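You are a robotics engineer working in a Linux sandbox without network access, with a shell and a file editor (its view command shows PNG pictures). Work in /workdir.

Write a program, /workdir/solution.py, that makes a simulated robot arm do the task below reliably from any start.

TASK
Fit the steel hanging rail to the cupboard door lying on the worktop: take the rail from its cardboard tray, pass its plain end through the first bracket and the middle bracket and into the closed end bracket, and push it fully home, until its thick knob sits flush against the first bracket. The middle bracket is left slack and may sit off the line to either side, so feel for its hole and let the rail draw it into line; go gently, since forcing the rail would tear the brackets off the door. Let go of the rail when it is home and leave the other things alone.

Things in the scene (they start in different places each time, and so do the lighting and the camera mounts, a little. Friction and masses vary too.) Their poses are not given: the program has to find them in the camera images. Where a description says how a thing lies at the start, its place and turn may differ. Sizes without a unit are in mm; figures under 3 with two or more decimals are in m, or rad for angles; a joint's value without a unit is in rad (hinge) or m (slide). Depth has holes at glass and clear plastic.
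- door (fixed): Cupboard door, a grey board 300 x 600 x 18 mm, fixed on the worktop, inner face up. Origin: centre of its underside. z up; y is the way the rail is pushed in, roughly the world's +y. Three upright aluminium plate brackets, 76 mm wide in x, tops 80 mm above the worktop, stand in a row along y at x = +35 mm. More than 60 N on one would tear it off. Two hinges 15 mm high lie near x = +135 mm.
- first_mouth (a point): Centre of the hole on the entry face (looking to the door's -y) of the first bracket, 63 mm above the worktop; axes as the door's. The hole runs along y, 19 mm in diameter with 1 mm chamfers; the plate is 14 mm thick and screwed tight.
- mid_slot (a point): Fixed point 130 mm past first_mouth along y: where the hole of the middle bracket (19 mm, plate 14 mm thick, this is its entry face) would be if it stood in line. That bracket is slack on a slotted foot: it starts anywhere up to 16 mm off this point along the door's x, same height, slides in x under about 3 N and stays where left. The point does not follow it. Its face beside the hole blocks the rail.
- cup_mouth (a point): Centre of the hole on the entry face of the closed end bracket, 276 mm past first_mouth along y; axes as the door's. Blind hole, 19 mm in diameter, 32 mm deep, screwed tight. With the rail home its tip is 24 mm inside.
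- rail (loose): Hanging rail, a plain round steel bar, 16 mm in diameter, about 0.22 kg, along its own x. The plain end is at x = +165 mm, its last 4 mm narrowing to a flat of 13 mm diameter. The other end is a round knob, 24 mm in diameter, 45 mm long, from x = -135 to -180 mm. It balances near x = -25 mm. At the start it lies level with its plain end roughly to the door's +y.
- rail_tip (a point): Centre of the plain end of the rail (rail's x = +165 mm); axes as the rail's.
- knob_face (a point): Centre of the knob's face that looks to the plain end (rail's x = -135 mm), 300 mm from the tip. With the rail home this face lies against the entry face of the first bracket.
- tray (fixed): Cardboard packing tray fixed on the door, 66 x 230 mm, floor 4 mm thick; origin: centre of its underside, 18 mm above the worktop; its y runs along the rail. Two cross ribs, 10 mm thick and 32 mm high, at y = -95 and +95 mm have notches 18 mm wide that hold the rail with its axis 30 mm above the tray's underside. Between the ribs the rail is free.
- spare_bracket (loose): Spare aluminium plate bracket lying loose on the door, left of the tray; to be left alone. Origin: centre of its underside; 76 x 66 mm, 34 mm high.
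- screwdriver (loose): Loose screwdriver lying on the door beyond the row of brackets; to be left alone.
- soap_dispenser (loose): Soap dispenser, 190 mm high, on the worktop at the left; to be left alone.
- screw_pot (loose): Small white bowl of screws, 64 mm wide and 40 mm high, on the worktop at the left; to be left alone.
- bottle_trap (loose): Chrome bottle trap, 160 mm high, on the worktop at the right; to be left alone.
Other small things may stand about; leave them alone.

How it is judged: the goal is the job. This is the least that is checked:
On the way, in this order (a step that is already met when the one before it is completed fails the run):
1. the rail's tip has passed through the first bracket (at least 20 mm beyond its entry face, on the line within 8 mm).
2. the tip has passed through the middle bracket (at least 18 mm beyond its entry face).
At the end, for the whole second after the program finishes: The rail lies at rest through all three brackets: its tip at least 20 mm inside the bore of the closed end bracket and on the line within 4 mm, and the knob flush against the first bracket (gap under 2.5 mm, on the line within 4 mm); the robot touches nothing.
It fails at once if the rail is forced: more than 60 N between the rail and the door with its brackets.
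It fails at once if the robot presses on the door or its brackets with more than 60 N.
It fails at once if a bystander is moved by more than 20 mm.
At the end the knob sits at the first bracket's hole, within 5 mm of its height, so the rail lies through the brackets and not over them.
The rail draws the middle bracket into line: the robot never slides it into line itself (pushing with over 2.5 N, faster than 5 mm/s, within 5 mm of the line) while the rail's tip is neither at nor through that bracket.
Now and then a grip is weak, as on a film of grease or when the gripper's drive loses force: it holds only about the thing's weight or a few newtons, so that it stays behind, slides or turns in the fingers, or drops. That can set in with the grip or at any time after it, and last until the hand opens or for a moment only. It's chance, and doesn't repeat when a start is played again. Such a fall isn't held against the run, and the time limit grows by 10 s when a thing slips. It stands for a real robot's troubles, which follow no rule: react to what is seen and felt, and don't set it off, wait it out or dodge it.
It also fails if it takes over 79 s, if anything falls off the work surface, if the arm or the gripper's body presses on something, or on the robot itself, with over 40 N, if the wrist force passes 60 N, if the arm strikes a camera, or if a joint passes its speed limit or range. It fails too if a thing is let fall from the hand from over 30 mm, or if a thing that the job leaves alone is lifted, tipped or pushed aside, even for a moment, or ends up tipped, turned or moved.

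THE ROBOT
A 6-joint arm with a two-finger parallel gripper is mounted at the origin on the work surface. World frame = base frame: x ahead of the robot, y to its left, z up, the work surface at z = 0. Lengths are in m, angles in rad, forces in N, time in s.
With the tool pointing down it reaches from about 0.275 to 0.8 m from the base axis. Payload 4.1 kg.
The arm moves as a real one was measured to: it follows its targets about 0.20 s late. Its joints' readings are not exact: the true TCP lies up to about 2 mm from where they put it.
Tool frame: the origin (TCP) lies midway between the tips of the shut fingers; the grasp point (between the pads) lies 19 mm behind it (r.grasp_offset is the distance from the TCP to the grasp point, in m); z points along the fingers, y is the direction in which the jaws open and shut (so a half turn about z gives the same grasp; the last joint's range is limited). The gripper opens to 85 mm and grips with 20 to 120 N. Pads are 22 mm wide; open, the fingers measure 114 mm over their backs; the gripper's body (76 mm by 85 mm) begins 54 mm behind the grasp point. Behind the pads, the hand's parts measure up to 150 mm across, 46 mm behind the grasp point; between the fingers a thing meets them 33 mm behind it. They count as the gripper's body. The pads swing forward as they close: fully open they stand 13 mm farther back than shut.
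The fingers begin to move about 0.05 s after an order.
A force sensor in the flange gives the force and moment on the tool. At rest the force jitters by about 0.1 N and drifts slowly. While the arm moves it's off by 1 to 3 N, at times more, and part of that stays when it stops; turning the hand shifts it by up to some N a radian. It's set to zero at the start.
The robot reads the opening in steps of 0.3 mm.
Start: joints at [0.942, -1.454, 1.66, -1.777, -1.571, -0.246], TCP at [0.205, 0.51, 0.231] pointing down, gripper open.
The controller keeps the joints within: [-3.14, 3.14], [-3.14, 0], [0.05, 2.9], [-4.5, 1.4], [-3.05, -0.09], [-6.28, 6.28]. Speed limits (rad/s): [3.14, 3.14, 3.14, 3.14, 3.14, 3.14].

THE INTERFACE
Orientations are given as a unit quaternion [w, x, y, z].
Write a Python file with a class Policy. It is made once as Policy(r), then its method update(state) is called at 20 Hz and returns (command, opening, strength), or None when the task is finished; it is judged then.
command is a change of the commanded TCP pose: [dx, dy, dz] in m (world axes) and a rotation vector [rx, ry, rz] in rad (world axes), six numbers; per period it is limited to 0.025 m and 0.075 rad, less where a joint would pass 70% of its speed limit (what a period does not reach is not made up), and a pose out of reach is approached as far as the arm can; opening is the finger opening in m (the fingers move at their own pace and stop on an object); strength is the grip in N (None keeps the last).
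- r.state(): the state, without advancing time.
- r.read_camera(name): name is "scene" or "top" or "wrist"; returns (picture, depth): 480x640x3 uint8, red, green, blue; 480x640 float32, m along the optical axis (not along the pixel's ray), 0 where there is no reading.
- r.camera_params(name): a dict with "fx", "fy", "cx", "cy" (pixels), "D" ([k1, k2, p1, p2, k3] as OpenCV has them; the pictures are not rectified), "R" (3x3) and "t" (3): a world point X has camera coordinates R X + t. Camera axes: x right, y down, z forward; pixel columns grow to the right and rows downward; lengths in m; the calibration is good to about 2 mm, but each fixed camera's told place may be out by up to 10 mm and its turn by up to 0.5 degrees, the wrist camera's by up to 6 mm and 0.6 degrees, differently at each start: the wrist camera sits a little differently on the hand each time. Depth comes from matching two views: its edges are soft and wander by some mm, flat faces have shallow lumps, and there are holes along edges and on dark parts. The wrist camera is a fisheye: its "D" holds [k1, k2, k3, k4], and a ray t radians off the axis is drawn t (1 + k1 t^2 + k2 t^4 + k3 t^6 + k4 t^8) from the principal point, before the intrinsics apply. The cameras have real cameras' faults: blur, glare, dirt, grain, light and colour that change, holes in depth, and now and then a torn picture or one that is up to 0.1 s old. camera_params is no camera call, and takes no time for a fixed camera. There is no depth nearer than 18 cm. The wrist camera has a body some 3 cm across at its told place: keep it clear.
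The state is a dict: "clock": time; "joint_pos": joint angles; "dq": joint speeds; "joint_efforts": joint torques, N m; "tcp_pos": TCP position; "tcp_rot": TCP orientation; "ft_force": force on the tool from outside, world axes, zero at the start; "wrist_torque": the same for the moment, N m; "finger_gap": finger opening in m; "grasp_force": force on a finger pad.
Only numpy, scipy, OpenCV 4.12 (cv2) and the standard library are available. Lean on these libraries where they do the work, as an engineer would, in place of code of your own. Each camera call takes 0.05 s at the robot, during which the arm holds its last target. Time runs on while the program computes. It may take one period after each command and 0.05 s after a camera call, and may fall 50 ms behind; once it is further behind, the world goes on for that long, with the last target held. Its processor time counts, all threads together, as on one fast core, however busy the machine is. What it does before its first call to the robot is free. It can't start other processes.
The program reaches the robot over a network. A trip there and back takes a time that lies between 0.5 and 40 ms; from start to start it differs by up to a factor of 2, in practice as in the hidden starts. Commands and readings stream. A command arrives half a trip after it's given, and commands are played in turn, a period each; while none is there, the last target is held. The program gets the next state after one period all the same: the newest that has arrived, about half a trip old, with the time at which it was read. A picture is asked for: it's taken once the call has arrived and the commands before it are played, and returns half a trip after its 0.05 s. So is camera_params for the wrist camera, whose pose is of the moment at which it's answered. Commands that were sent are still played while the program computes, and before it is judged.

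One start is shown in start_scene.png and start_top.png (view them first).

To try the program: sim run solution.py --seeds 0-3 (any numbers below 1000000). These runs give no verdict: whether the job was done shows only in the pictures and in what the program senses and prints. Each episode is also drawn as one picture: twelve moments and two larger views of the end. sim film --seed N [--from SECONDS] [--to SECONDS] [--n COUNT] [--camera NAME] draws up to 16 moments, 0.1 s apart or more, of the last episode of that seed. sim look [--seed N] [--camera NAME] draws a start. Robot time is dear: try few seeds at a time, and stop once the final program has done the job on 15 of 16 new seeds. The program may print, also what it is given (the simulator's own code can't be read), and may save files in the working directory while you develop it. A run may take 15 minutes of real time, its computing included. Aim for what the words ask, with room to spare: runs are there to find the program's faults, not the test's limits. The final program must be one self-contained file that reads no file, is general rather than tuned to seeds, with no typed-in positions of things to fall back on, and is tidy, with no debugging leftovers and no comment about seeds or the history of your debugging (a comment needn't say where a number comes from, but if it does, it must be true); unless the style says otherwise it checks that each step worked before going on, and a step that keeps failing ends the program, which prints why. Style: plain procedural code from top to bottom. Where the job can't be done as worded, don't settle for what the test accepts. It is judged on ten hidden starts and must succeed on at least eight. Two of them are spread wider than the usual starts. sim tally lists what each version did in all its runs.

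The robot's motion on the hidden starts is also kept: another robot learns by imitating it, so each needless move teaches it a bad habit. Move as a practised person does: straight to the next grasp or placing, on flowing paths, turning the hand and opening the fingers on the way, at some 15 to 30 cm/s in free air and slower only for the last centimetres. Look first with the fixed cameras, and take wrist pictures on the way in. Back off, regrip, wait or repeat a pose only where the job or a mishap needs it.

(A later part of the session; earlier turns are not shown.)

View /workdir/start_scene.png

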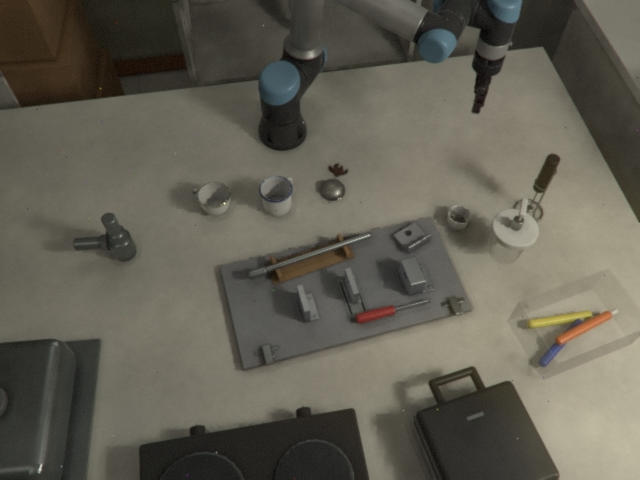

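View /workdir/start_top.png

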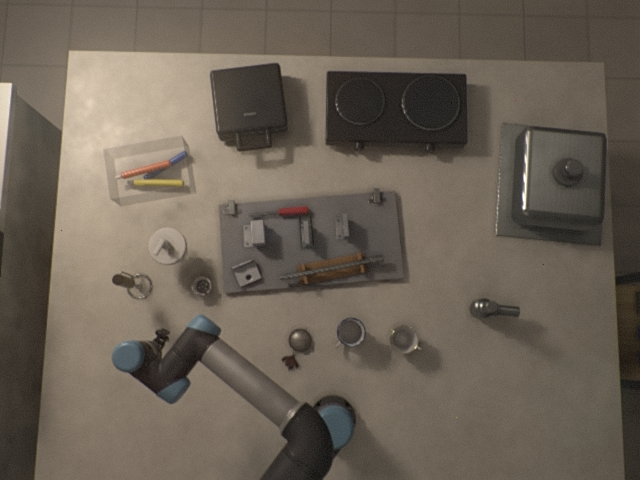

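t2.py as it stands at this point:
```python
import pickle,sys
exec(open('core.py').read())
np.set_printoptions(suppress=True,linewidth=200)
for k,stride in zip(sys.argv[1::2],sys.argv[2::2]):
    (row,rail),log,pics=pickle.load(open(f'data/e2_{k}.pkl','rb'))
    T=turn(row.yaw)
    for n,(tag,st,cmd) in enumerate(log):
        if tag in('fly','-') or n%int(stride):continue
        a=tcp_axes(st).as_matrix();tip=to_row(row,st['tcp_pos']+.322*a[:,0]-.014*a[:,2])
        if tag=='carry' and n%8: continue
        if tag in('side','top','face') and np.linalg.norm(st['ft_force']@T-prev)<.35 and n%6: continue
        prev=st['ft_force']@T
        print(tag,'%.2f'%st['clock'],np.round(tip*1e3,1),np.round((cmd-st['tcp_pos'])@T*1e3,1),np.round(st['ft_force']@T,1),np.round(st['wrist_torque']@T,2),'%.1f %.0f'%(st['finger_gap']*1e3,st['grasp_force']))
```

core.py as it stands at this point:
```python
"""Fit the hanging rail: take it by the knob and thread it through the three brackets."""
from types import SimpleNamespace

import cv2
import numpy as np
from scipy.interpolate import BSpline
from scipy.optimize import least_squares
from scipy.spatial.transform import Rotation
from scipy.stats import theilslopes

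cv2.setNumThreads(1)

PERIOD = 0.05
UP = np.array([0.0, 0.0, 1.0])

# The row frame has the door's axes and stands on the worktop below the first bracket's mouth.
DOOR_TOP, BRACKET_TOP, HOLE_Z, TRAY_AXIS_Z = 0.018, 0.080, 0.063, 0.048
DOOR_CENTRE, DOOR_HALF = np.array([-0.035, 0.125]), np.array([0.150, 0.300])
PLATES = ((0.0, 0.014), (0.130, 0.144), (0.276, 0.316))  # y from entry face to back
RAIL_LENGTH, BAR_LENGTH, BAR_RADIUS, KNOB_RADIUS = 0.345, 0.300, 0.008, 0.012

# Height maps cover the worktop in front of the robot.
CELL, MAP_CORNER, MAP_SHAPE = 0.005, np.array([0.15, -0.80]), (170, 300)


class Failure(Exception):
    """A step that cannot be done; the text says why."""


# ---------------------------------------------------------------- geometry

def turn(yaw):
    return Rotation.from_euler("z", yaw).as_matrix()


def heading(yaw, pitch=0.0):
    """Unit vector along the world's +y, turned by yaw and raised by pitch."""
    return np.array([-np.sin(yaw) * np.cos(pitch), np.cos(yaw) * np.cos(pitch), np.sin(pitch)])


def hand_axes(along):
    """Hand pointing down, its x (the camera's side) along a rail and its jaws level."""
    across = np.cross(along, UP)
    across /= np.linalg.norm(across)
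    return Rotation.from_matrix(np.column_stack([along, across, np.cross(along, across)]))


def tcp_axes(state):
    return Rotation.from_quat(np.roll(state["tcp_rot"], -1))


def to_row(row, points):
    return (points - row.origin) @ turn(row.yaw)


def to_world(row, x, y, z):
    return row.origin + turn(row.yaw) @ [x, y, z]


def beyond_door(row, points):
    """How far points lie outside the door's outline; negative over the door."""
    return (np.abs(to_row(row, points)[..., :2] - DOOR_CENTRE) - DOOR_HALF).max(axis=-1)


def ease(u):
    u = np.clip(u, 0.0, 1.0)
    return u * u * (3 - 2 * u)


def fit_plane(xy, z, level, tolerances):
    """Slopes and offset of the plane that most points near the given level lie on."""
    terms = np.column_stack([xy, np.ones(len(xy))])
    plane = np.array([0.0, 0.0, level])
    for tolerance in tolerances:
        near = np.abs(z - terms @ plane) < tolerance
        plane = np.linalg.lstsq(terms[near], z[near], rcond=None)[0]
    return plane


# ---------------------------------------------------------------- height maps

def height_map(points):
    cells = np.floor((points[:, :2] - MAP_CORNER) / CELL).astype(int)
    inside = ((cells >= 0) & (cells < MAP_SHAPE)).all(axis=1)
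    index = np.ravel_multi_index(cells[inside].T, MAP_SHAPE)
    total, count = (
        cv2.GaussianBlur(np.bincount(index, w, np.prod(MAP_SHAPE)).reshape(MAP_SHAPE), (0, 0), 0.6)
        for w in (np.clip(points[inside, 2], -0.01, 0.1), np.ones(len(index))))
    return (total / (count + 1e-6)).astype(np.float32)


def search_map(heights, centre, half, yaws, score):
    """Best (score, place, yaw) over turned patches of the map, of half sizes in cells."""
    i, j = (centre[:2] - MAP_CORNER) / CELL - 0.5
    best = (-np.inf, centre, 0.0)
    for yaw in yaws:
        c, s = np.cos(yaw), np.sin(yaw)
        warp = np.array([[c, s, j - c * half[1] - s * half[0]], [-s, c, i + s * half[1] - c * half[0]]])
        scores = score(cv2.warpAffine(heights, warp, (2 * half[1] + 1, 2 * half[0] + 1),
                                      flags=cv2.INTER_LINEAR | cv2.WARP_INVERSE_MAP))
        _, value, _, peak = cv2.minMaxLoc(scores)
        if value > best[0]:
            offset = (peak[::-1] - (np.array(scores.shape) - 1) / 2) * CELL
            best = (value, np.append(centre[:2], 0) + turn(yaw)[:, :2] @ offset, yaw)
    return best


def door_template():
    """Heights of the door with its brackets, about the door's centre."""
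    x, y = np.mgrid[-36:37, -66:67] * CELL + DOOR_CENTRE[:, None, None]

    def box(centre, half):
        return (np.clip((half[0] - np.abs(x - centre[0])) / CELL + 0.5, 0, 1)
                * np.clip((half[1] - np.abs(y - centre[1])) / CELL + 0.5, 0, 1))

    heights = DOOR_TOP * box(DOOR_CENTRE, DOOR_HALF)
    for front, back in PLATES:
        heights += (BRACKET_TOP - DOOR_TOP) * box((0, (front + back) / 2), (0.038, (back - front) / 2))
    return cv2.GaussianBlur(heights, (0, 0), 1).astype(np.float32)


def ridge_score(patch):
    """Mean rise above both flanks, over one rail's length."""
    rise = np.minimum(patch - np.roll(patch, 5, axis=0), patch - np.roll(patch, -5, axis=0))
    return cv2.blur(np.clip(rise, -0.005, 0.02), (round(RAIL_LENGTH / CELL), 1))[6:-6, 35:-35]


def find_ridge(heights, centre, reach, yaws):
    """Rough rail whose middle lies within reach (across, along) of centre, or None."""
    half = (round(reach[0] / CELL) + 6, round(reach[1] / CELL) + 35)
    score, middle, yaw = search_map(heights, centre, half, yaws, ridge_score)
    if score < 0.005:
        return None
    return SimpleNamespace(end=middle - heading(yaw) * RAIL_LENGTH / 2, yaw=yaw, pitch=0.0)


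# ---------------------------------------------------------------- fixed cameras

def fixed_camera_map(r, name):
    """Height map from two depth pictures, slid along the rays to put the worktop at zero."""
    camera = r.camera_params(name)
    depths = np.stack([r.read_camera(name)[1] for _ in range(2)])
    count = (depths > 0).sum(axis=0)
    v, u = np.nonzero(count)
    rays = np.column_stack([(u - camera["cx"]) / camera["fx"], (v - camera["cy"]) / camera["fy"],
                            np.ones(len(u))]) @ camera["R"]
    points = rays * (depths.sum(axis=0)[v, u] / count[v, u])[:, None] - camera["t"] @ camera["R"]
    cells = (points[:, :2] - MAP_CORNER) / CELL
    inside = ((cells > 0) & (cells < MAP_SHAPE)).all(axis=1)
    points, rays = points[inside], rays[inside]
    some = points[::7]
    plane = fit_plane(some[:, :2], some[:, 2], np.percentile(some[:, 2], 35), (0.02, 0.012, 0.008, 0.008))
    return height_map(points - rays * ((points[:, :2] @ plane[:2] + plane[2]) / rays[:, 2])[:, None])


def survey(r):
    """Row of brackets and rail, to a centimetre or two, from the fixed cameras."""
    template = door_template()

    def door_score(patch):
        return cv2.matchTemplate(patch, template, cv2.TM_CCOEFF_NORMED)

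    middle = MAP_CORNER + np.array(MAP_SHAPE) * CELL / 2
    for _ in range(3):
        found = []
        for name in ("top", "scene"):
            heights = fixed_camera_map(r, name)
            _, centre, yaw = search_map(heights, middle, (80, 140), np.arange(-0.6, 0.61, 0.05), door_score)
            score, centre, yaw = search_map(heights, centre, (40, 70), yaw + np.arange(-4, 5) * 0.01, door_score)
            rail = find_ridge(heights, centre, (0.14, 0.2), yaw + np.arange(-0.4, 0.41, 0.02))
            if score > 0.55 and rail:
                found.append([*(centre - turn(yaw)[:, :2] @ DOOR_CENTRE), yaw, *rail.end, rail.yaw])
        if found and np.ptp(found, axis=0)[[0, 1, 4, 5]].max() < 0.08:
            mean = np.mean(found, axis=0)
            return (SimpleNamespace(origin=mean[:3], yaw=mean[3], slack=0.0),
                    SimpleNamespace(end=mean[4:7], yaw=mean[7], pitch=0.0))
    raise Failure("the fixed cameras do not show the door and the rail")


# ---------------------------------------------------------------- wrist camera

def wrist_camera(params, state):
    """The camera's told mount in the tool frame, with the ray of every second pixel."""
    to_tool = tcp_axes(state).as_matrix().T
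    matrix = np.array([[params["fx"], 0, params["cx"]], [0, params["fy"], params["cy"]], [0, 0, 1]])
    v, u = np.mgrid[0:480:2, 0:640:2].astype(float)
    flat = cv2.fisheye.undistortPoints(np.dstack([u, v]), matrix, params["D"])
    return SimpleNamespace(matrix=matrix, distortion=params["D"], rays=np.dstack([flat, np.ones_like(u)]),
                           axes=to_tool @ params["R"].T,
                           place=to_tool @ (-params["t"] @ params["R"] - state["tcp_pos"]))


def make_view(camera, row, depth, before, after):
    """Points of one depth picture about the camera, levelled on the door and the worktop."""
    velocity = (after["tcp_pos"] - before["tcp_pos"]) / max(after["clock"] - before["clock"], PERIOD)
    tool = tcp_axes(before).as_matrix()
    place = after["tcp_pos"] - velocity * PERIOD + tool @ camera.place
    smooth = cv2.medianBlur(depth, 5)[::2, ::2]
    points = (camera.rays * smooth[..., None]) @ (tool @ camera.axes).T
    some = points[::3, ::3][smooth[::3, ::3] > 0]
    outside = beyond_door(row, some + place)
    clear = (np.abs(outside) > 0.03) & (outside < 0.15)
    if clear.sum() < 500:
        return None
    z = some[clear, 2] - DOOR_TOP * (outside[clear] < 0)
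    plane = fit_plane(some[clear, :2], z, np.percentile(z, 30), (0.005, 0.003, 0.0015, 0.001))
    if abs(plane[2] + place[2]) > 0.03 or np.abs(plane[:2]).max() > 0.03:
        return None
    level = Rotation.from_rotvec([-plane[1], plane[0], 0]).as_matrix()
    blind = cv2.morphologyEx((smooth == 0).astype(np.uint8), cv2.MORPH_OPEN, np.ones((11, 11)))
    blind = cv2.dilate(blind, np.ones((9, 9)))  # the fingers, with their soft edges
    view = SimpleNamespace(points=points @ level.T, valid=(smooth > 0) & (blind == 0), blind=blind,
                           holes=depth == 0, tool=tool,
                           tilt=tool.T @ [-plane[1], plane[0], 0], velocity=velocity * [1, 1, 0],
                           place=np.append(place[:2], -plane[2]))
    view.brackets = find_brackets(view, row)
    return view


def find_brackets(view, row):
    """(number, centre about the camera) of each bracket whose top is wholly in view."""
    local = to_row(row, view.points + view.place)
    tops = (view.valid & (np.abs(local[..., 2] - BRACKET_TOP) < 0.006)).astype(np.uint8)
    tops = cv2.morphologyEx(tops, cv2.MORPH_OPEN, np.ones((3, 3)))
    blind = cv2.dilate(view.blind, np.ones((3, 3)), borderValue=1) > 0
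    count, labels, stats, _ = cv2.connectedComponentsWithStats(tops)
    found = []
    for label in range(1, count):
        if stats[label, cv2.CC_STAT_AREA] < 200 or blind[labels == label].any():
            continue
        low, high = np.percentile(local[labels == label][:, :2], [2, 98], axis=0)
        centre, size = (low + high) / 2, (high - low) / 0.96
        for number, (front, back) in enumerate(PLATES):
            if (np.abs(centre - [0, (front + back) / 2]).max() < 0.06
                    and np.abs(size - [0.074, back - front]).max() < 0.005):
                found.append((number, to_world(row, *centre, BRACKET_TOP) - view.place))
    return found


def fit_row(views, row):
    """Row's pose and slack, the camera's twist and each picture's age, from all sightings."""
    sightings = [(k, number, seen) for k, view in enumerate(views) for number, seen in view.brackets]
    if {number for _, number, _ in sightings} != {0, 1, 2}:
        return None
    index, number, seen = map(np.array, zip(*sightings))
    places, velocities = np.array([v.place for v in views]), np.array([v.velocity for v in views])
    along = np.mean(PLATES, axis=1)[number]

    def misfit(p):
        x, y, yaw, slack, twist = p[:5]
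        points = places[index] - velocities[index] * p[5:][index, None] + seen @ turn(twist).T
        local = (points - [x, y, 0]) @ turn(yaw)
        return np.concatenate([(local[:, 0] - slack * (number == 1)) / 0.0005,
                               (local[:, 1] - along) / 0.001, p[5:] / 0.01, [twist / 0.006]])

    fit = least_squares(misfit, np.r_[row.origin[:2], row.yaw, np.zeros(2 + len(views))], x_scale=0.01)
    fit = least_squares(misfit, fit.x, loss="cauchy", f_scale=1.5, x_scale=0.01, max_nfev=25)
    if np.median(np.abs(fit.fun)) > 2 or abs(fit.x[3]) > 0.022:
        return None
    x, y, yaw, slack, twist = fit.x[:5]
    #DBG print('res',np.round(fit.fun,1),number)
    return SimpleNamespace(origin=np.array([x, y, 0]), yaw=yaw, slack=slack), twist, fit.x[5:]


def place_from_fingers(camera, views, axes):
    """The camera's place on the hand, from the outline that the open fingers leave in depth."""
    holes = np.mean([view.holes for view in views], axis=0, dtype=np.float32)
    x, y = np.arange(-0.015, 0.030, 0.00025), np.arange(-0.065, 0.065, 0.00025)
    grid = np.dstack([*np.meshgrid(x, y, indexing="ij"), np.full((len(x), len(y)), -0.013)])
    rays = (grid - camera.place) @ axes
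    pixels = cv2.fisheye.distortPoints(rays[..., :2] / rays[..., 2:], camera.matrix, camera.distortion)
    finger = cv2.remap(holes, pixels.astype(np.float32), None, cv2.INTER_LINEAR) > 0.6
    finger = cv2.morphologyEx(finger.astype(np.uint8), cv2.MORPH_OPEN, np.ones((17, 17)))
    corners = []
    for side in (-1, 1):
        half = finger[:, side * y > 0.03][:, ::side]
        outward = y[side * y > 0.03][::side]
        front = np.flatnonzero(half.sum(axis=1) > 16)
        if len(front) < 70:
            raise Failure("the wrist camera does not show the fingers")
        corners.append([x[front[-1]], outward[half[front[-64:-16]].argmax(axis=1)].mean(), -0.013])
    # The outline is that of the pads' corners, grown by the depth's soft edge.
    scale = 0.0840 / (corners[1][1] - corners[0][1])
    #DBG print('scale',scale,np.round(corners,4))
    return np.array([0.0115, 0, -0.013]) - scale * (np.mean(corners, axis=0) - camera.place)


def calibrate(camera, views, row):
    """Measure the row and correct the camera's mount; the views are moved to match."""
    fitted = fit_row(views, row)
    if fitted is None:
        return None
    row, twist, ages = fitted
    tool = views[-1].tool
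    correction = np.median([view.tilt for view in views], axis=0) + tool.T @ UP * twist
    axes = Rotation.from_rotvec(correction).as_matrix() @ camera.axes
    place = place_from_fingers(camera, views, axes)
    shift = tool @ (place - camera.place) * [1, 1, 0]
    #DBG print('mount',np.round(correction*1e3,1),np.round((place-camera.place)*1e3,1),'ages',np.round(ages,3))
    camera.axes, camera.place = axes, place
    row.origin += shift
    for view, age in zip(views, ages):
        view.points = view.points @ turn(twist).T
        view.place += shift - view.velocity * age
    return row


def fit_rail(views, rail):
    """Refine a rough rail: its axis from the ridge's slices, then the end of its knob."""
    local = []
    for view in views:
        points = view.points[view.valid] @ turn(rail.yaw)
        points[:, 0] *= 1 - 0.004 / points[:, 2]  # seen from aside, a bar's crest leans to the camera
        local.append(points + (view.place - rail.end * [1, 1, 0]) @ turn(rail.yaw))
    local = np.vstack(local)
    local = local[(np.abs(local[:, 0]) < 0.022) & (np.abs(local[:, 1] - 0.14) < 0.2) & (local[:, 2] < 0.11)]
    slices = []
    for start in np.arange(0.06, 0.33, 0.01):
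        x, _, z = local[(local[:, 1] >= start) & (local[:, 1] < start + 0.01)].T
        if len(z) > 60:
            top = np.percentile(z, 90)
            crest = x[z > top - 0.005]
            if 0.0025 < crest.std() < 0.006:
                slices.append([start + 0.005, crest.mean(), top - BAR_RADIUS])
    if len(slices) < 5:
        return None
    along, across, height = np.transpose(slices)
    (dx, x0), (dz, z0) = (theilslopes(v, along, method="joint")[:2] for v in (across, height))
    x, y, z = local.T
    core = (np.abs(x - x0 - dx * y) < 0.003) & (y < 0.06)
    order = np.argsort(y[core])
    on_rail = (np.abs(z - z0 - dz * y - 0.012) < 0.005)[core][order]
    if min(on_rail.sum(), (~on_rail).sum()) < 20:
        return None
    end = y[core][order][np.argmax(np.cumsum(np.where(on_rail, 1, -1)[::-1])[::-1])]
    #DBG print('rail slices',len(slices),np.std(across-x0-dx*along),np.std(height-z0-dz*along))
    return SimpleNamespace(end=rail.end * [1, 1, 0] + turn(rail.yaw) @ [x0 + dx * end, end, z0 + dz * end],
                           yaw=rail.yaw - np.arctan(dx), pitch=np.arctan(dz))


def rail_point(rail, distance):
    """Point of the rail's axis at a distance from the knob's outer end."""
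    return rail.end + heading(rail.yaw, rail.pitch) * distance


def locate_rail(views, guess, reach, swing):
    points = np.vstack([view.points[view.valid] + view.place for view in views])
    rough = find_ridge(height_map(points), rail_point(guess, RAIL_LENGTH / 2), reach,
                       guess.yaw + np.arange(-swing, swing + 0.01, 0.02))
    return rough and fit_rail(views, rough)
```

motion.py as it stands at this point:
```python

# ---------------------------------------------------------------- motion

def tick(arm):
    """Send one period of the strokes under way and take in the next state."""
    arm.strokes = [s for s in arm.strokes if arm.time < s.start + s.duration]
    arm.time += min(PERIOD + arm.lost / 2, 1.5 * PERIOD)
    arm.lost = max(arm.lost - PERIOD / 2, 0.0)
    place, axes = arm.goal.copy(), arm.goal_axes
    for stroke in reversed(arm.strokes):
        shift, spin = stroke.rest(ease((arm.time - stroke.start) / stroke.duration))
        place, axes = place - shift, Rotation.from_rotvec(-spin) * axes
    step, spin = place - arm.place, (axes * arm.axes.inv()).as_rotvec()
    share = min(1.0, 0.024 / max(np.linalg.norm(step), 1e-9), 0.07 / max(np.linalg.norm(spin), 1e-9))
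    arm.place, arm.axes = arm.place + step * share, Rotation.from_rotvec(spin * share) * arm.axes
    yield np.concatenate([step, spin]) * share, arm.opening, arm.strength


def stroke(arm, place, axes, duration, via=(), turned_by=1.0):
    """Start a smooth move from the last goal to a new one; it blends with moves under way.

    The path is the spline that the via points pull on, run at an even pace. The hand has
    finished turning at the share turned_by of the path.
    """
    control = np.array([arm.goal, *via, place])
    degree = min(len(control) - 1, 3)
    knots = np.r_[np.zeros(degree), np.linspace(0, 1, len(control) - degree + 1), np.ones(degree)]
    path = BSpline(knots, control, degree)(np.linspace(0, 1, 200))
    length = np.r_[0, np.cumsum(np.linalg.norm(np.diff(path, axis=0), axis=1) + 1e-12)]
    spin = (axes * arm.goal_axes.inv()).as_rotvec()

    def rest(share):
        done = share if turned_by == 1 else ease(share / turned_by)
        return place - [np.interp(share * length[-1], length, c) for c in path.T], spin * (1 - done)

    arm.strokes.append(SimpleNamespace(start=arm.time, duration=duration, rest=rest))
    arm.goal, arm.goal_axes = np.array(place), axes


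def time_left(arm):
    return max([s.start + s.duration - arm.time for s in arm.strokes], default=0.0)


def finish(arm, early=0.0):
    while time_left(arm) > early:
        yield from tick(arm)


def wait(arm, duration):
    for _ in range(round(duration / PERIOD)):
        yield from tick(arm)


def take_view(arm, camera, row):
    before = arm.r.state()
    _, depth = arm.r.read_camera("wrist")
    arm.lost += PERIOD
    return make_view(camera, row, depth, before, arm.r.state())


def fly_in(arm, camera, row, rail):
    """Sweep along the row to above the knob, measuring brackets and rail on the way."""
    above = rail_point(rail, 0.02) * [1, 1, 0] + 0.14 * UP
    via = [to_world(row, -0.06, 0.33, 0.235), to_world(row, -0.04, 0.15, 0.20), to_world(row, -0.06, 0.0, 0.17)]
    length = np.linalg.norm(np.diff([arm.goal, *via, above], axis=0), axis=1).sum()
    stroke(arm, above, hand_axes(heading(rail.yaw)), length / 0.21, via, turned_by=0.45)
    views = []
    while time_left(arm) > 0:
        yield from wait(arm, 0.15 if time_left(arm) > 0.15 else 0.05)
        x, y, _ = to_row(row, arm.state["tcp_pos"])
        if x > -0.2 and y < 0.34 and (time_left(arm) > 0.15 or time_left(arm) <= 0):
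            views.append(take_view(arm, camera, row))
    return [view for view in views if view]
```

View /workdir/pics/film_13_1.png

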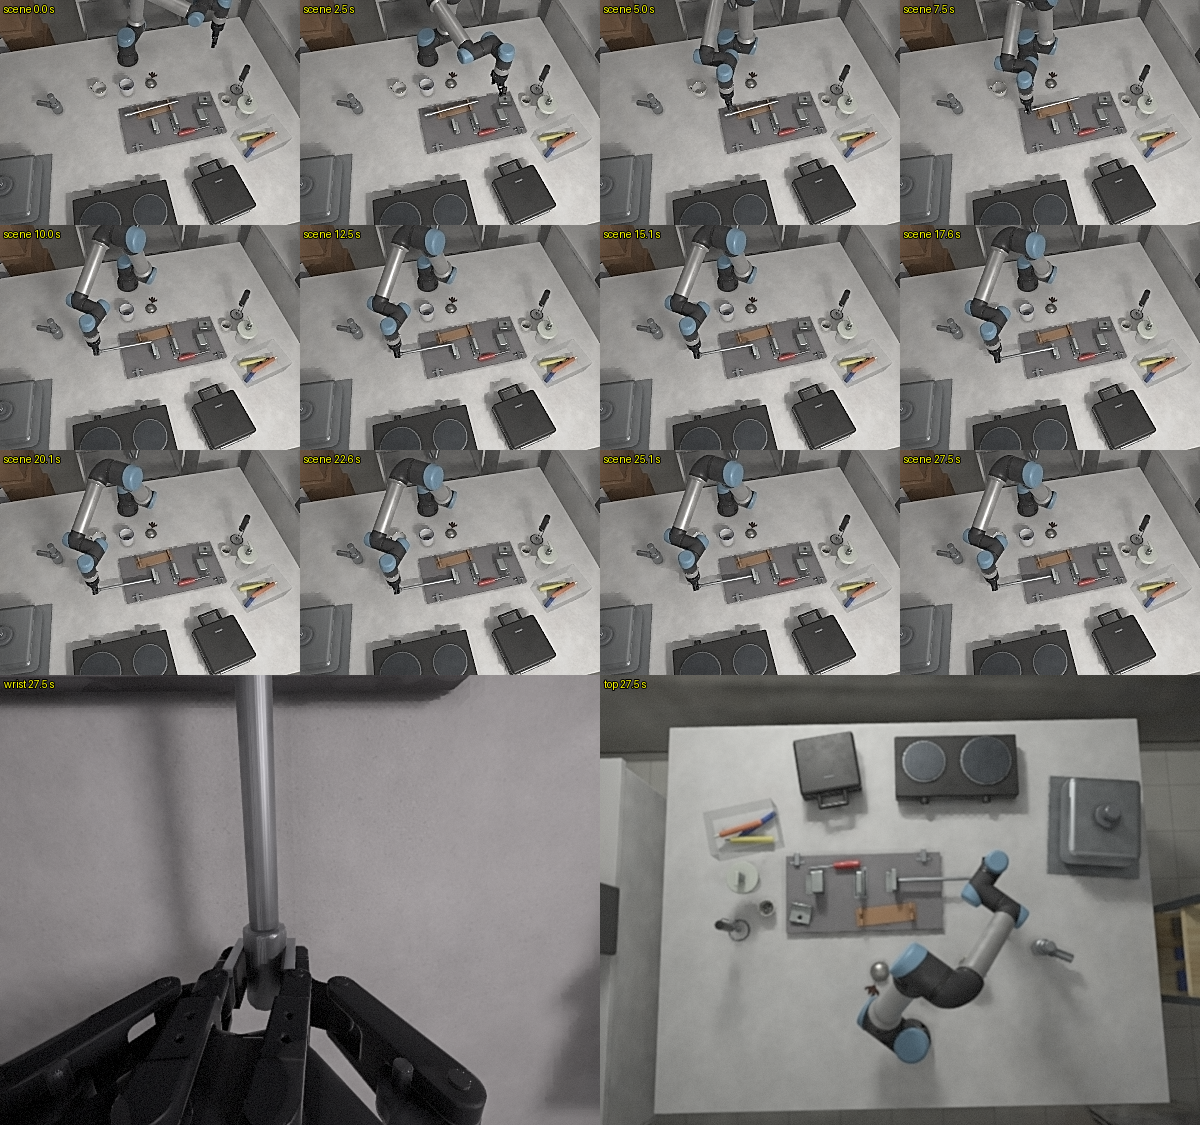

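```bash
cd /workdir; cat > t3.py <<'E'
import pickle,sys
exec(open('core.py').read())
for k in('60156','19512'):
    (row,rail),log,pics=pickle.load(open(f'data/e2_{k}.pkl','rb'))
    t=np.array([l[1]['clock'] for l in log]);p=np.array([l[1]['tcp_pos'] for l in log]);R=np.array([tcp_axes(l[1]).as_matrix() for l in log])
    tq=np.einsum('nij,ni->nj',R,np.array([l[1]['wrist_torque'] for l in log]))
    v=np.diff(p,axis=0)/np.diff(t)[:,None];a=np.diff(v,axis=0)/((t[2:]-t[:-2])/2)[:,None];a=np.einsum('nij,ni->nj',R[1:-1],a)
    for name,m in(('free',(t[1:-1]<5.8)&(t[1:-1]>.8)),('held',(t[1:-1]>7.1)&(t[1:-1]<11.5))):
        A=np.c_[a[m][:,[0,2]],np.ones(m.sum())];y=tq[1:-1][m,1];c=np.linalg.lstsq(A,y,rcond=None)[0]
        print(name,c,y.std(),(y-A@c).std(),abs(y-A@c).max())
E
python3 t3.py
```

```text
free [-0.30425633  0.01044106  0.00602751] 0.08212488463702786 0.02372783001922505 0.05472639497182416
held [-0.20664444  0.02843064 -0.25252362] 0.03281858276225132 0.008102995665085001 0.023163890816496863
free [-0.29767214 -0.01164663 -0.00863207] 0.07286298932635855 0.02066246462978005 0.07220878797875876
held [-0.20777638  0.02874411 -0.25771987] 0.039106660189186904 0.007949268290258927 0.019299671101513538
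```

```bash
cd /workdir; python3 - <<'E'
s=open('core.py').read()
s=s.replace('''"""Fit the hanging rail: take it by the knob and thread it through the three brackets."""
''','''"""Fit the hanging rail: take it by its knob and thread it through the three brackets.

The fixed cameras give a rough layout, the wrist camera measures it on the way in, and the
force sensor watches every contact. The steps are generators that yield one command a
period; job() at the end lists them in order. Units are m, rad, N and s.
"""
from collections import deque
''')
s=s.replace('''RAIL_LENGTH, BAR_LENGTH, BAR_RADIUS, KNOB_RADIUS = 0.345, 0.300, 0.008, 0.012
''','''RAIL_LENGTH, BAR_RADIUS = 0.345, 0.008
HOME = 0.300  # the tip's depth past the first mouth when the knob is flush

REACH = 0.322  # from the middle of the pads on the knob to the rail's tip
FIRM, LIGHT = 120.0, 20.0  # grips
WIDE, NARROW = 0.085, 0.044  # openings for looking and for going round the knob
PAD_STIFFNESS = 16.5  # N m/rad: the rail's weight twists the pads, so that its tip sags
CONTACT, JAM = 7.0, 16.0  # forces that mean a face is met, and that the rail binds

# Where the tip is tried, as (across, up) from the expected centre of a hole.
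TRIES = np.array([(0, 0), (0, 5), (0, -5), (5, 2.5), (-5, 2.5), (5, -2.5), (-5, -2.5)]) * 0.001
''')
s=s.replace('''    """A step that cannot be done; the text says why."""
''','''    """Ends the job; the text says why."""


class Mishap(Exception):
    """Calls for letting go of the rail, looking and taking it anew."""
''')
s=s.replace('''def beyond_door''','''def rail_point(rail, distance):
    """Point of the rail's axis at a distance from the knob's outer end."""
    return rail.end + heading(rail.yaw, rail.pitch) * distance


def beyond_door''',1)
a=s.rindex('def rail_point');b=s.index('def locate_rail');s=s[:a]+s[b:]
s=s.replace("def locate_rail(views, guess, reach, swing):\n",'def locate_rail(views, guess, reach, swing):\n    """The rail within reach (across, along) and swing (yaw) of a guess, or None."""\n')
s=s.replace('''    return SimpleNamespace(end=rail.end * [1, 1, 0] + turn(rail.yaw) @ [x0 + dx * end, end, z0 + dz * end],
                           yaw=rail.yaw - np.arctan(dx), pitch=np.arctan(dz))
''','''    beside = (np.abs(np.abs(x - x0 - dx * y) - 0.030) < 0.010) & (np.abs(y - end - 0.023) < 0.013)
    return SimpleNamespace(end=rail.end * [1, 1, 0] + turn(rail.yaw) @ [x0 + dx * end, end, z0 + dz * end],
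                           yaw=rail.yaw - np.arctan(dx), pitch=np.arctan(dz),
                           floor=np.percentile(z[beside], 90) if beside.any() else DOOR_TOP)
''')
s=s.replace('''    local = local[(np.abs(local[:, 0]) < 0.022) & (np.abs(local[:, 1] - 0.14) < 0.2) & (local[:, 2] < 0.11)]
''','''    local = local[(np.abs(local[:, 0]) < 0.05) & (np.abs(local[:, 1] - 0.14) < 0.2) & (local[:, 2] < 0.12)]
    band = local[np.abs(local[:, 0]) < 0.022]
''').replace("x, _, z = local[(local[:, 1] >= start) & (local[:, 1] < start + 0.01)].T","x, _, z = band[(band[:, 1] >= start) & (band[:, 1] < start + 0.01)].T")
s=s.replace('''"""Refine a rough rail: its axis from the ridge's slices, then the end of its knob."""''','''"""Refine a rough rail: its axis from slices of the bar, the knob's end and the floor by it."""''')
m=open('motion.py').read()
m=m[:m.index('def fly_in')]
s=s.rstrip()+'\n\n'+m+'''def halt(arm, here=False):
    """Drop the strokes under way; stay at the last target, or here where the hand now is."""
    arm.strokes = []
    arm.goal, arm.goal_axes = (arm.state["tcp_pos"] if here else arm.place).copy(), arm.axes


# ---------------------------------------------------------------- feeling

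def mean_force(arm):
    return np.mean([state["ft_force"] for state in arm.states], axis=0)


def hanging_moment(arm):
    """Moment about the jaws' axis from weight ahead of the hand, less the hand's inertia."""
    first, middle, last = list(arm.states)[-3:]
    before, after = max(middle["clock"] - first["clock"], 0.02), max(last["clock"] - middle["clock"], 0.02)
    change = (last["tcp_pos"] - middle["tcp_pos"]) / after - (middle["tcp_pos"] - first["tcp_pos"]) / before
    acceleration, torque = tcp_axes(middle).inv().apply([2 * change / (before + after), middle["wrist_torque"]])
    return -torque[1] - 0.207 * acceleration[0] + 0.028 * acceleration[2]


def check_hold(arm, grip, hanging):
    """The knob must be between the pads and, if the rail hangs free, bear its moment."""
    if not 0.017 < arm.state["finger_gap"] < 0.028:
        raise Mishap("the knob is not between the fingers")
    if hanging:
        grip.moments.append(hanging_moment(arm) - grip.tare_moment)
        if max(grip.moments[-2:]) < 0.14 and len(grip.moments) > 1:
            raise Mishap("the rail turned in the fingers")


def hand_pose(grip, tip, along):
    """TCP place and axes that put the held rail's tip at tip, pointing along."""
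    axes = hand_axes(along) * Rotation.from_rotvec([0, grip.sag + grip.trim[1], grip.trim[0]])
    return tip - along * REACH + axes.apply([0, 0, grip.bite]), axes


def held_rail(arm, grip):
    """Where the rail is if it has kept its place in the hand."""
    axes = tcp_axes(arm.state)
    along = axes.apply([1.0, 0, 0])
    return SimpleNamespace(end=arm.state["tcp_pos"] - axes.apply([RAIL_LENGTH - REACH, 0, grip.bite]),
                           yaw=np.arctan2(-along[0], along[1]), pitch=np.arcsin(along[2]) - grip.sag)


def tip_depth(row, rail):
    return to_row(row, rail_point(rail, RAIL_LENGTH))[1]


def is_threaded(row, rail):
    """Whether the rail lies in the first bracket's hole."""
    depth = tip_depth(row, rail)
    x, _, z = to_row(row, rail_point(rail, RAIL_LENGTH - depth + 0.007))
    return depth > -0.002 and np.hypot(x, z - HOLE_Z) < 0.008


# ---------------------------------------------------------------- steps

def fly_in(arm, camera, row, rail):
    """Sweep along the row to above the knob, measuring brackets and rail on the way."""
    above = rail_point(rail, 0.01) * [1, 1, 0] + 0.14 * UP
    via = [to_world(row, -0.06, 0.33, 0.235), to_world(row, -0.04, 0.15, 0.20), to_world(row, -0.06, 0.0, 0.17)]
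    length = np.linalg.norm(np.diff([arm.goal, *via, above], axis=0), axis=1).sum()
    stroke(arm, above, hand_axes(heading(rail.yaw)), length / 0.21, via, turned_by=0.45)
    views = []
    while time_left(arm) > 0:
        yield from wait(arm, 0.15)
        x, y, _ = to_row(row, arm.state["tcp_pos"])
        if x > -0.25 and y < 0.34:
            views += take_views(arm, camera, row)
    return views


def measure(arm, camera, row, rail):
    """Exact row and rail from the flight in; it is flown again if a bracket was missed."""
    for _ in range(3):
        views = yield from fly_in(arm, camera, row, rail)
        exact = calibrate(camera, views, row)
        if exact:
            return exact, locate_rail(views[-6:], rail, (0.04, 0.06), 0.16)
        stroke(arm, to_world(row, -0.06, 0.33, 0.24), arm.goal_axes, 2.0, [arm.goal + 0.1 * UP])
        yield from finish(arm)
    raise Failure("the wrist camera does not show all three brackets")


def grasp(arm, grip, rail, wary):
    """Come down round the knob, in line with the rail, and close."""
    along = heading(rail.yaw, rail.pitch)
    grip.bite = min(rail_point(rail, RAIL_LENGTH - REACH)[2] - rail.floor - 0.004, 0.014)
    if grip.bite < 0.004:
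        raise Failure("there is no room for the fingers beside the knob")
    grip.sag, grip.trim, grip.moments = 0.0, np.zeros(2), []
    grip.place, axes = hand_pose(grip, rail_point(rail, RAIL_LENGTH), along)
    arm.opening, arm.strength = NARROW, FIRM
    tare = mean_force(arm)
    if wary:
        stroke(arm, grip.place + 0.03 * UP, axes, 0.9, [grip.place + 0.06 * UP], turned_by=0.8)
        yield from finish(arm, early=0.3)
        stroke(arm, grip.place, axes, 1.2)
    else:
        stroke(arm, grip.place, axes, 0.8, [grip.place + 0.045 * UP], turned_by=0.8)
    deadline = arm.time + 3.0
    while np.linalg.norm(arm.state["tcp_pos"] - grip.place) > 0.0015:
        if np.linalg.norm(arm.state["ft_force"] - tare) > 10 or arm.time > deadline:
            halt(arm, here=True)
            raise Mishap("the fingers did not get down round the knob")
        yield from tick(arm)
    arm.opening = 0.0
    yield from wait(arm, 0.1)
    grip.tare_force, grip.tare_moment = arm.state["ft_force"], hanging_moment(arm)
    yield from wait(arm, 0.2)
    check_hold(arm, grip, hanging=False)
    grip.sag = 0.26 / PAD_STIFFNESS  # until the rail has been weighed


def carry(arm, row, grip, rail):
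    """Lift the rail and draw it back round the first bracket until the tip faces the hole."""
    along, level = heading(row.yaw), heading(rail.yaw)
    x, y, _ = to_row(row, rail_point(rail, RAIL_LENGTH))
    height = 0.075 if x < -0.05 or y < -0.005 else 0.105
    knob = rail_point(rail, RAIL_LENGTH - REACH)
    stroke(arm, *hand_pose(grip, [*knob[:2], height] + level * REACH, level), 0.3 + 8 * abs(height - knob[2]))
    while time_left(arm) > 0.15:
        yield from tick(arm)
    way = [(x, y - 0.3 * max(y, 0), height), (min(x, -0.07), -0.01, height)] if y > 0 else []
    way += [(min(x, 0) / 3, -0.045, height), (0, -0.04, HOLE_Z)]
    via = [hand_pose(grip, to_world(row, *point), along)[0] for point in way]
    place, axes = hand_pose(grip, to_world(row, 0, -0.008, HOLE_Z), along)
    length = np.linalg.norm(np.diff([arm.goal, *via, place], axis=0), axis=1).sum()
    stroke(arm, place, axes, 0.6 + length / 0.24, via, turned_by=0.7)
    weighed = False
    while time_left(arm) > 0.1:
        yield from tick(arm)
        check_hold(arm, grip, hanging=arm.state["tcp_pos"][2] > grip.place[2] + 0.012 or weighed)
        if np.linalg.norm(arm.state["ft_force"] - grip.tare_force) > JAM:
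            halt(arm, here=True)
            raise Mishap("the rail caught on something")
        if not weighed and time_left(arm) < 0.8 and grip.moments:
            weighed, grip.sag = True, np.clip(np.median(grip.moments), 0.18, 0.36) / PAD_STIFFNESS
            stroke(arm, *hand_pose(grip, to_world(row, 0, -0.008, HOLE_Z), along), 0.4)
    return -0.008


def course_pose(row, grip, course):
    """Hand pose for the course's depth, with the rail pivoting in the first hole.

    The tip swings over to the middle bracket's hole and, once through, draws that bracket
    back: a little past the line, to make up for the play in the holes and the pads.
    """
    out, back, ready = ease((course.depth - np.array([0.012, 0.148, 0.235])) / [0.1, 0.08, 0.03])
    aim = row.slack * out * (1 - back) - np.clip(row.slack, -0.004, 0.004) * back * (1 - ready)
    along = turn(row.yaw) @ [aim / PLATES[1][0] + course.swing[0], 1, course.swing[1]]
    along /= np.linalg.norm(along)
    pivot = to_world(row, course.give[0], 0.007, HOLE_Z + course.give[1])
    return hand_pose(grip, pivot + along * (course.depth - 0.007), along)


def advance(arm, row, grip, course, face, creep):
    """Feed the rail on, creeping at the given face. True once past it, False if stopped by it."""
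    while True:
        yield from tick(arm)
        depth = tip_depth(row, held_rail(arm, grip))
        check_hold(arm, grip, hanging=depth < -0.003)
        across, ahead, up = (arm.state["ft_force"] - course.tare) @ turn(row.yaw)
        if -ahead > CONTACT and depth > face - 0.004:
            halt(arm, here=True)
            return False
        if np.linalg.norm([across, ahead, up]) > JAM:
            halt(arm, here=True)
            raise Mishap("the rail binds")
        if depth > face + 0.004:
            return True
        sideways = np.array([across, up])
        course.give += 2e-5 * (sideways - np.clip(sideways, -4, 4))
        to_go = max(face - 0.003 - course.depth, 0)
        course.speed = min(course.speed + 0.6 * PERIOD, np.sqrt(creep ** 2 + 0.6 * to_go), 0.16)
        course.depth += min(course.speed * PERIOD, max(to_go, creep * PERIOD))
        if course.depth > face + 0.02:
            raise Failure("the arm cannot follow the rail's line")
        if to_go > 0.03:
            course.swing *= 0.85
        arm.goal, arm.goal_axes = course_pose(row, grip, course)


def pass_bracket(arm, row, grip, course, number):
    """Feed the tip into a bracket; if it meets the face, feel round for the hole."""
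    face = PLATES[number][0]
    for attempt, offset in enumerate(TRIES):
        if attempt:
            course.depth, course.speed = face - 0.005, 0.0
            stroke(arm, *course_pose(row, grip, course), 0.2)
            yield from finish(arm)
            if number == 0:
                grip.trim = offset / REACH
            else:
                course.swing = offset / face
            stroke(arm, *course_pose(row, grip, course), 0.25)
            yield from finish(arm)
        if (yield from advance(arm, row, grip, course, face, 0.02)):
            return
    course.depth = face - 0.005
    stroke(arm, *course_pose(row, grip, course), 0.2)
    yield from finish(arm)
    raise Mishap(f"the tip does not find the hole of bracket {number + 1}")


def thread(arm, row, grip, rail):
    """Take the grasped rail from wherever it lies through the brackets and push it home."""
    course = SimpleNamespace(depth=0.0, speed=0.0, swing=np.zeros(2), give=np.zeros(2), tare=grip.tare_force)
    if is_threaded(row, rail):
        course.depth = min(tip_depth(row, rail), HOME - 0.002)
        for face, _ in PLATES:
            if abs(course.depth - face) < 0.005:
                course.depth = face - 0.005
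        place, axes = course_pose(row, grip, course)
        stroke(arm, place, axes, 0.3 + 15 * np.linalg.norm(place - arm.goal))
        yield from finish(arm)
    else:
        course.depth = yield from carry(arm, row, grip, rail)
        course.tare = mean_force(arm)
    for number, (face, _) in enumerate(PLATES):
        if course.depth < face:
            yield from pass_bracket(arm, row, grip, course, number)
    if (yield from advance(arm, row, grip, course, HOME, 0.012)):
        raise Mishap("the knob did not meet the first bracket")


def set_down(arm, row, grip):
    """Lower the knob with a light grip until the rail is borne by something else."""
    halt(arm)
    yield from wait(arm, 0.2)
    rail = held_rail(arm, grip)
    depth = tip_depth(row, rail)
    if arm.opening > 0 or arm.state["finger_gap"] < 0.008 or (is_threaded(row, rail) and depth > 0.18):
        return
    lowest = 0.005 + (DOOR_TOP if beyond_door(row, arm.goal) < 0.03 else 0)
    if np.linalg.norm((arm.goal - grip.place)[:2]) < 0.06:
        lowest = max(lowest, grip.place[2])
    if is_threaded(row, rail) and depth > 0.005:  # tilted further, the rail would wedge in the hole
        tilt = np.sqrt(max(0.17 ** 2 - (rail.yaw - row.yaw) ** 2, 0))
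        lowest = max(lowest, HOLE_Z - grip.bite - tilt * (REACH - depth))
    arm.strength = LIGHT
    while arm.goal[2] > lowest and (arm.state["ft_force"] - grip.tare_force)[2] < 3:
        arm.goal = arm.goal - 0.04 * PERIOD * UP
        yield from tick(arm)
    yield from wait(arm, 0.15)


def let_go(arm, grip):
    """Open and rise to where the wrist camera sees the knob; returns where the rail was held."""
    rail = held_rail(arm, grip)
    arm.opening = NARROW
    yield from wait(arm, 0.2)
    above = rail_point(rail, 0.02) * [1, 1, 0] + 0.16 * UP
    stroke(arm, above, hand_axes(heading(rail.yaw)), 0.8)
    yield from finish(arm, early=0.3)
    arm.opening = WIDE
    yield from finish(arm)
    yield from wait(arm, 0.15)
    return rail


def find_again(arm, camera, row, guess):
    """The rail at rest, seen from above its knob; if it is not there, look from higher up."""
    last = None
    for attempt in range(10):
        views = take_views(arm, camera, row)
        rail = views and fit_rail(views, last or guess)
        if rail and last and np.linalg.norm(rail_point(rail, 0.1) - rail_point(last, 0.1)) < 0.003:
            rail = fit_rail(views + earlier, rail) or rail
            slacks = [to_row(row, view.place + seen)[0] for view in views + earlier
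                      for number, seen in view.brackets if number == 1]
            if is_threaded(row, rail) and tip_depth(row, rail) > PLATES[1][0] + 0.005:
                row.slack = to_row(row, rail_point(rail, RAIL_LENGTH - tip_depth(row, rail) + 0.137))[0]
            elif slacks:
                row.slack = np.mean(slacks)
            return rail
        last, earlier = rail, views
        if not rail:
            stroke(arm, rail_point(guess, 0.15) * [1, 1, 0] + 0.33 * UP, arm.goal_axes, 1.2)
            yield from finish(arm)
            yield from wait(arm, 0.2)
            views = take_views(arm, camera, row)
            guess = (views and locate_rail(views, guess, (0.2, 0.12), 0.7)) or guess
            stroke(arm, rail_point(guess, 0.02) * [1, 1, 0] + 0.16 * UP, hand_axes(heading(guess.yaw)), 1.3)
            yield from finish(arm)
        yield from wait(arm, 0.25)
    raise Failure("the rail cannot be found lying still")


def job(arm):
    camera = wrist_camera(arm.r.camera_params("wrist"), arm.state)
    row, rough = survey(arm.r)
    row, rail = yield from measure(arm, camera, row, rough)
    rail = rail or (yield from find_again(arm, camera, row, rough))
    grip = SimpleNamespace()
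    for attempt in range(5):
        felt_home = False
        try:
            yield from grasp(arm, grip, rail, wary=attempt > 0)
            yield from thread(arm, row, grip, rail)
            felt_home = True
        except Mishap as mishap:
            print(f"{arm.state['clock']:.1f} s: {mishap}")
            yield from set_down(arm, row, grip)
        held = yield from let_go(arm, grip)
        if felt_home:
            views = take_views(arm, camera, row)
            rail = views and fit_rail(views, held)
            #DBG print('final',rail and (tip_depth(row,rail),tip_depth(row,held),to_row(row,rail_point(rail,.05)),rail.yaw-row.yaw,rail.pitch))
            if rail and is_threaded(row, rail) and tip_depth(row, rail) > HOME - 0.004:
                print("The rail is home.")
                return
        rail = yield from find_again(arm, camera, row, held)
        #DBG print('again',to_row(row,rail.end),rail.yaw-row.yaw,rail.pitch,rail.floor,tip_depth(row,rail),is_threaded(row,rail),row.slack)
    raise Failure("the rail is not home after five grasps")


class Policy:
    def __init__(self, r):
        state = r.state()
        place, axes = np.array(state["tcp_pos"]), tcp_axes(state)
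        self.arm = SimpleNamespace(r=r, state=state, states=deque([state], maxlen=5), time=0.0, lost=0.0,
                                   strokes=[], place=place, axes=axes, goal=place, goal_axes=axes,
                                   opening=WIDE, strength=FIRM)
        self.steps = job(self.arm)

    def update(self, state):
        self.arm.state = state
        self.arm.states.append(state)
        try:
            return next(self.steps, None)
        except Failure as failure:
            print(f"Giving up: {failure}.")
            return None
'''
s=s.replace('''def take_view(arm, camera, row):
    before''','''def take_views(arm, camera, row):
    """A list of one wrist view, or of none if the picture is of no use."""
    before''').replace('''    return make_view(camera, row, depth, before, arm.r.state())
''','''    view = make_view(camera, row, depth, before, arm.r.state())
    return [view] if view else []
''')
open('dev.py','w').write(s)
E
cat > harness.py <<'E'

import pickle as _pk
_P=Policy
class _R:
    def __init__(s,r): s.r=r;s.pics=[]
    def state(s): return s.r.state()
    def camera_params(s,n): return s.r.camera_params(n)
    def read_camera(s,n):
        a=s.r.state();x=s.r.read_camera(n);s.pics.append((n,x,a,s.r.state()));return x
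_cal=calibrate;_info={}
def calibrate(c,v,row):
    o=_cal(c,v,row);_info['row']=o;_info['cam']=c;print('row',o,len(v));return o
_gr=grasp
def grasp(arm,grip,rail,wary):
    row=_info['row'];_info['grip']=grip;print('grasp t=%.1f'%arm.state['clock'],np.round(to_row(row,rail.end),4),'yaw %.3f pitch %.4f floor %.4f'%(rail.yaw-row.yaw,rail.pitch,rail.floor))
    return _gr(arm,grip,rail,wary)
_adv=advance
def advance(arm,row,grip,course,face,creep):
    o=yield from _adv(arm,row,grip,course,face,creep)
    print(' face %.3f'%face,o,'t=%.1f depth %.4f sag %.4f'%(arm.state['clock'],tip_depth(row,held_rail(arm,grip)),grip.sag),np.round(course.give,4));return o
def _inject(p,st,c): return c
class Policy(_P):
    def __init__(s,r):
        s.rr=_R(r);super().__init__(s.rr);s.log=[]
    def update(s,st):
        try: c=super().update(st)
        except Exception:
            import traceback;traceback.print_exc();c=None
        s.log.append((st,s.arm.place.copy(),s.arm.opening))
        if c is None:
            key='%.0f'%(s.rr.camera_params('top')['t'][0]*1e6);print('key',key)
            _pk.dump((_info,s.log,s.rr.pics),open('data/r_%s.pkl'%key,'wb'));return None
        return _inject(s,st,c)
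E
cat > mk.sh <<'E'
#!/bin/bash
grep -v '#DBG' dev.py > solution.py
(sed "s/#DBG print('\(res\|scale\|rail slices\)'.*//; s/#DBG //" dev.py; cat harness.py $1) > run.py
E
chmod +x mk.sh; ./mk.sh; sim run run.py --seeds 0-2
```

```text
seed 0: ran (16.99 s, 0.31 s of it while the program computed)
  peaks (forces smoothed over 0.04 s; joint_speed as a share of its limit): {'wrist_N': 13.26, 'joint_speed': 0.24}
  printed:
    mount [-7.4  4.6  8.4] [ 5.3 -2.   0.7] ages [-0.011  0.003  0.002  0.004  0.003  0.003  0.006 -0.002 -0.004 -0.001
     -0.     0.   ]
    row namespace(origin=array([ 0.57463608, -0.01306784,  0.        ]), yaw=np.float64(-0.1496645260008771), slack=np.float64(-0.00328083498606818)) 12
    grasp t=5.2 [-0.1082 -0.0531  0.0477] yaw 0.052 pitch -0.0009 floor 0.0183
     face 0.000 True t=10.3 depth 0.0050 sag 0.0173 [0. 0.]
     face 0.130 True t=11.9 depth 0.1341 sag 0.0173 [0. 0.]
     face 0.276 True t=13.7 depth 0.2809 sag 0.0173 [0. 0.]
     face 0.300 False t=14.5 depth 0.3000 sag 0.0173 [0. 0.]
    final (np.float64(0.2999286219015786), np.float64(0.29995316721097265), array([0.00175158, 0.00494604, 0.0607715 ]), np.float64(0.00971641928233058), np.float64(0.0048676708100367306))
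    The rail is home.
    key 29852
seed 1: ran (16.41 s, 0.35 s of it while the program computed)
  peaks (forces smoothed over 0.04 s; joint_speed as a share of its limit): {'wrist_N': 12.79, 'joint_speed': 0.3}
  printed:
    mount [-1.7  5.4  4.2] [ 4.9  4.7 -0.8] ages [ 0.     0.002  0.003 -0.005  0.003  0.003 -0.005  0.002  0.001  0.002
      0.005  0.001 -0.002]
    row namespace(origin=array([0.59253432, 0.04432543, 0.        ]), yaw=np.float64(0.005345368402327033), slack=np.float64(-0.0068451070110648925)) 13
    grasp t=4.8 [-0.1089 -0.1454  0.0478] yaw 0.088 pitch -0.0011 floor 0.0185
     face 0.000 True t=9.7 depth 0.0050 sag 0.0185 [0. 0.]
     face 0.130 True t=11.3 depth 0.1350 sag 0.0185 [0. 0.]
     face 0.276 True t=13.0 depth 0.2802 sag 0.0185 [0. 0.]
     face 0.300 False t=13.8 depth 0.2999 sag 0.0185 [0. 0.]
    final (np.float64(0.3008044179096679), np.float64(0.29994238544747237), array([0.00116091, 0.00580918, 0.06125358]), np.float64(0.005493412182159599), np.float64(0.0014537310950198954))
    The rail is home.
    key 60156
seed 2: ran (35.58 s, 0.34 s of it while the program computed)
  peaks (forces smoothed over 0.04 s; joint_speed as a share of its limit): {'wrist_N': 5.81, 'joint_speed': 0.28}
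  printed:
    mount [ 5.5  2.5 -0.6] [ 6.6  0.3 -1.3] ages [-0.006 -0.005  0.005  0.005  0.004 -0.002 -0.003  0.005  0.004  0.006
     -0.001 -0.003]
    row namespace(origin=array([0.60188175, 0.01374354, 0.        ]), yaw=np.float64(0.02466022873424776), slack=np.float64(0.010834575104497831)) 12
    grasp t=4.7 [-0.112  -0.1063  0.0478] yaw 0.029 pitch -0.0009 floor 0.0184
    7.5 s: the rail turned in the fingers
    again [-0.11941866 -0.22217378  0.02355918] -0.028323574063784766 0.11874977797862678 0.0003126584655874121 0.12025916199444023 False 0.010834575104497831
    grasp t=9.8 [-0.1194 -0.2222  0.0236] yaw -0.028 pitch 0.1187 floor 0.0003
    12.9 s: the rail turned in the fingers
    again [-0.11804225 -0.23414997  0.01721601] -0.01900093761061361 0.14348539334660348 0.0003544950814005632 0.10724304480950733 False 0.010834575104497831
    grasp t=15.9 [-0.118  -0.2341  0.0172] yaw -0.019 pitch 0.1435 floor 0.0004
    18.9 s: the rail turned in the fingers
    again [-0.11740421 -0.23941097  0.01629445] -0.017555119860851013 0.14465269309752934 0.0003330986424009753 0.10193325867176103 False 0.010834575104497831
    grasp t=21.9 [-0.1174 -0.2394  0.0163] yaw -0.018 pitch 0.1447 floor 0.0003
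    25.0 s: the rail turned in the fingers
    again [-0.11712906 -0.24438998  0.015615  ] -0.018329050149688764 0.1438694411711644 0.00026611602236237817 0.0969883420889643 False 0.010834575104497831
    grasp t=28.0 [-0.1171 -0.2444  0.0156] yaw -0.018 pitch 0.1439 floor 0.0003
    31.1 s: the rail turned in the fingers
    again [-0.1165074  -0.25263172  0.01446199] -0.012060740717604603 0.1429204488719384 0.0003429979007453955 0.08882590510682717 False 0.010834575104497831
    Giving up: the rail is not home after five grasps.
    key 19512
seed 0 drawn, picture: /workdir/pics/film_16_0.png
seed 1 drawn, picture: /workdir/pics/film_16_1.png
seed 2 drawn, picture: /workdir/pics/film_16_2.png
3 run
```

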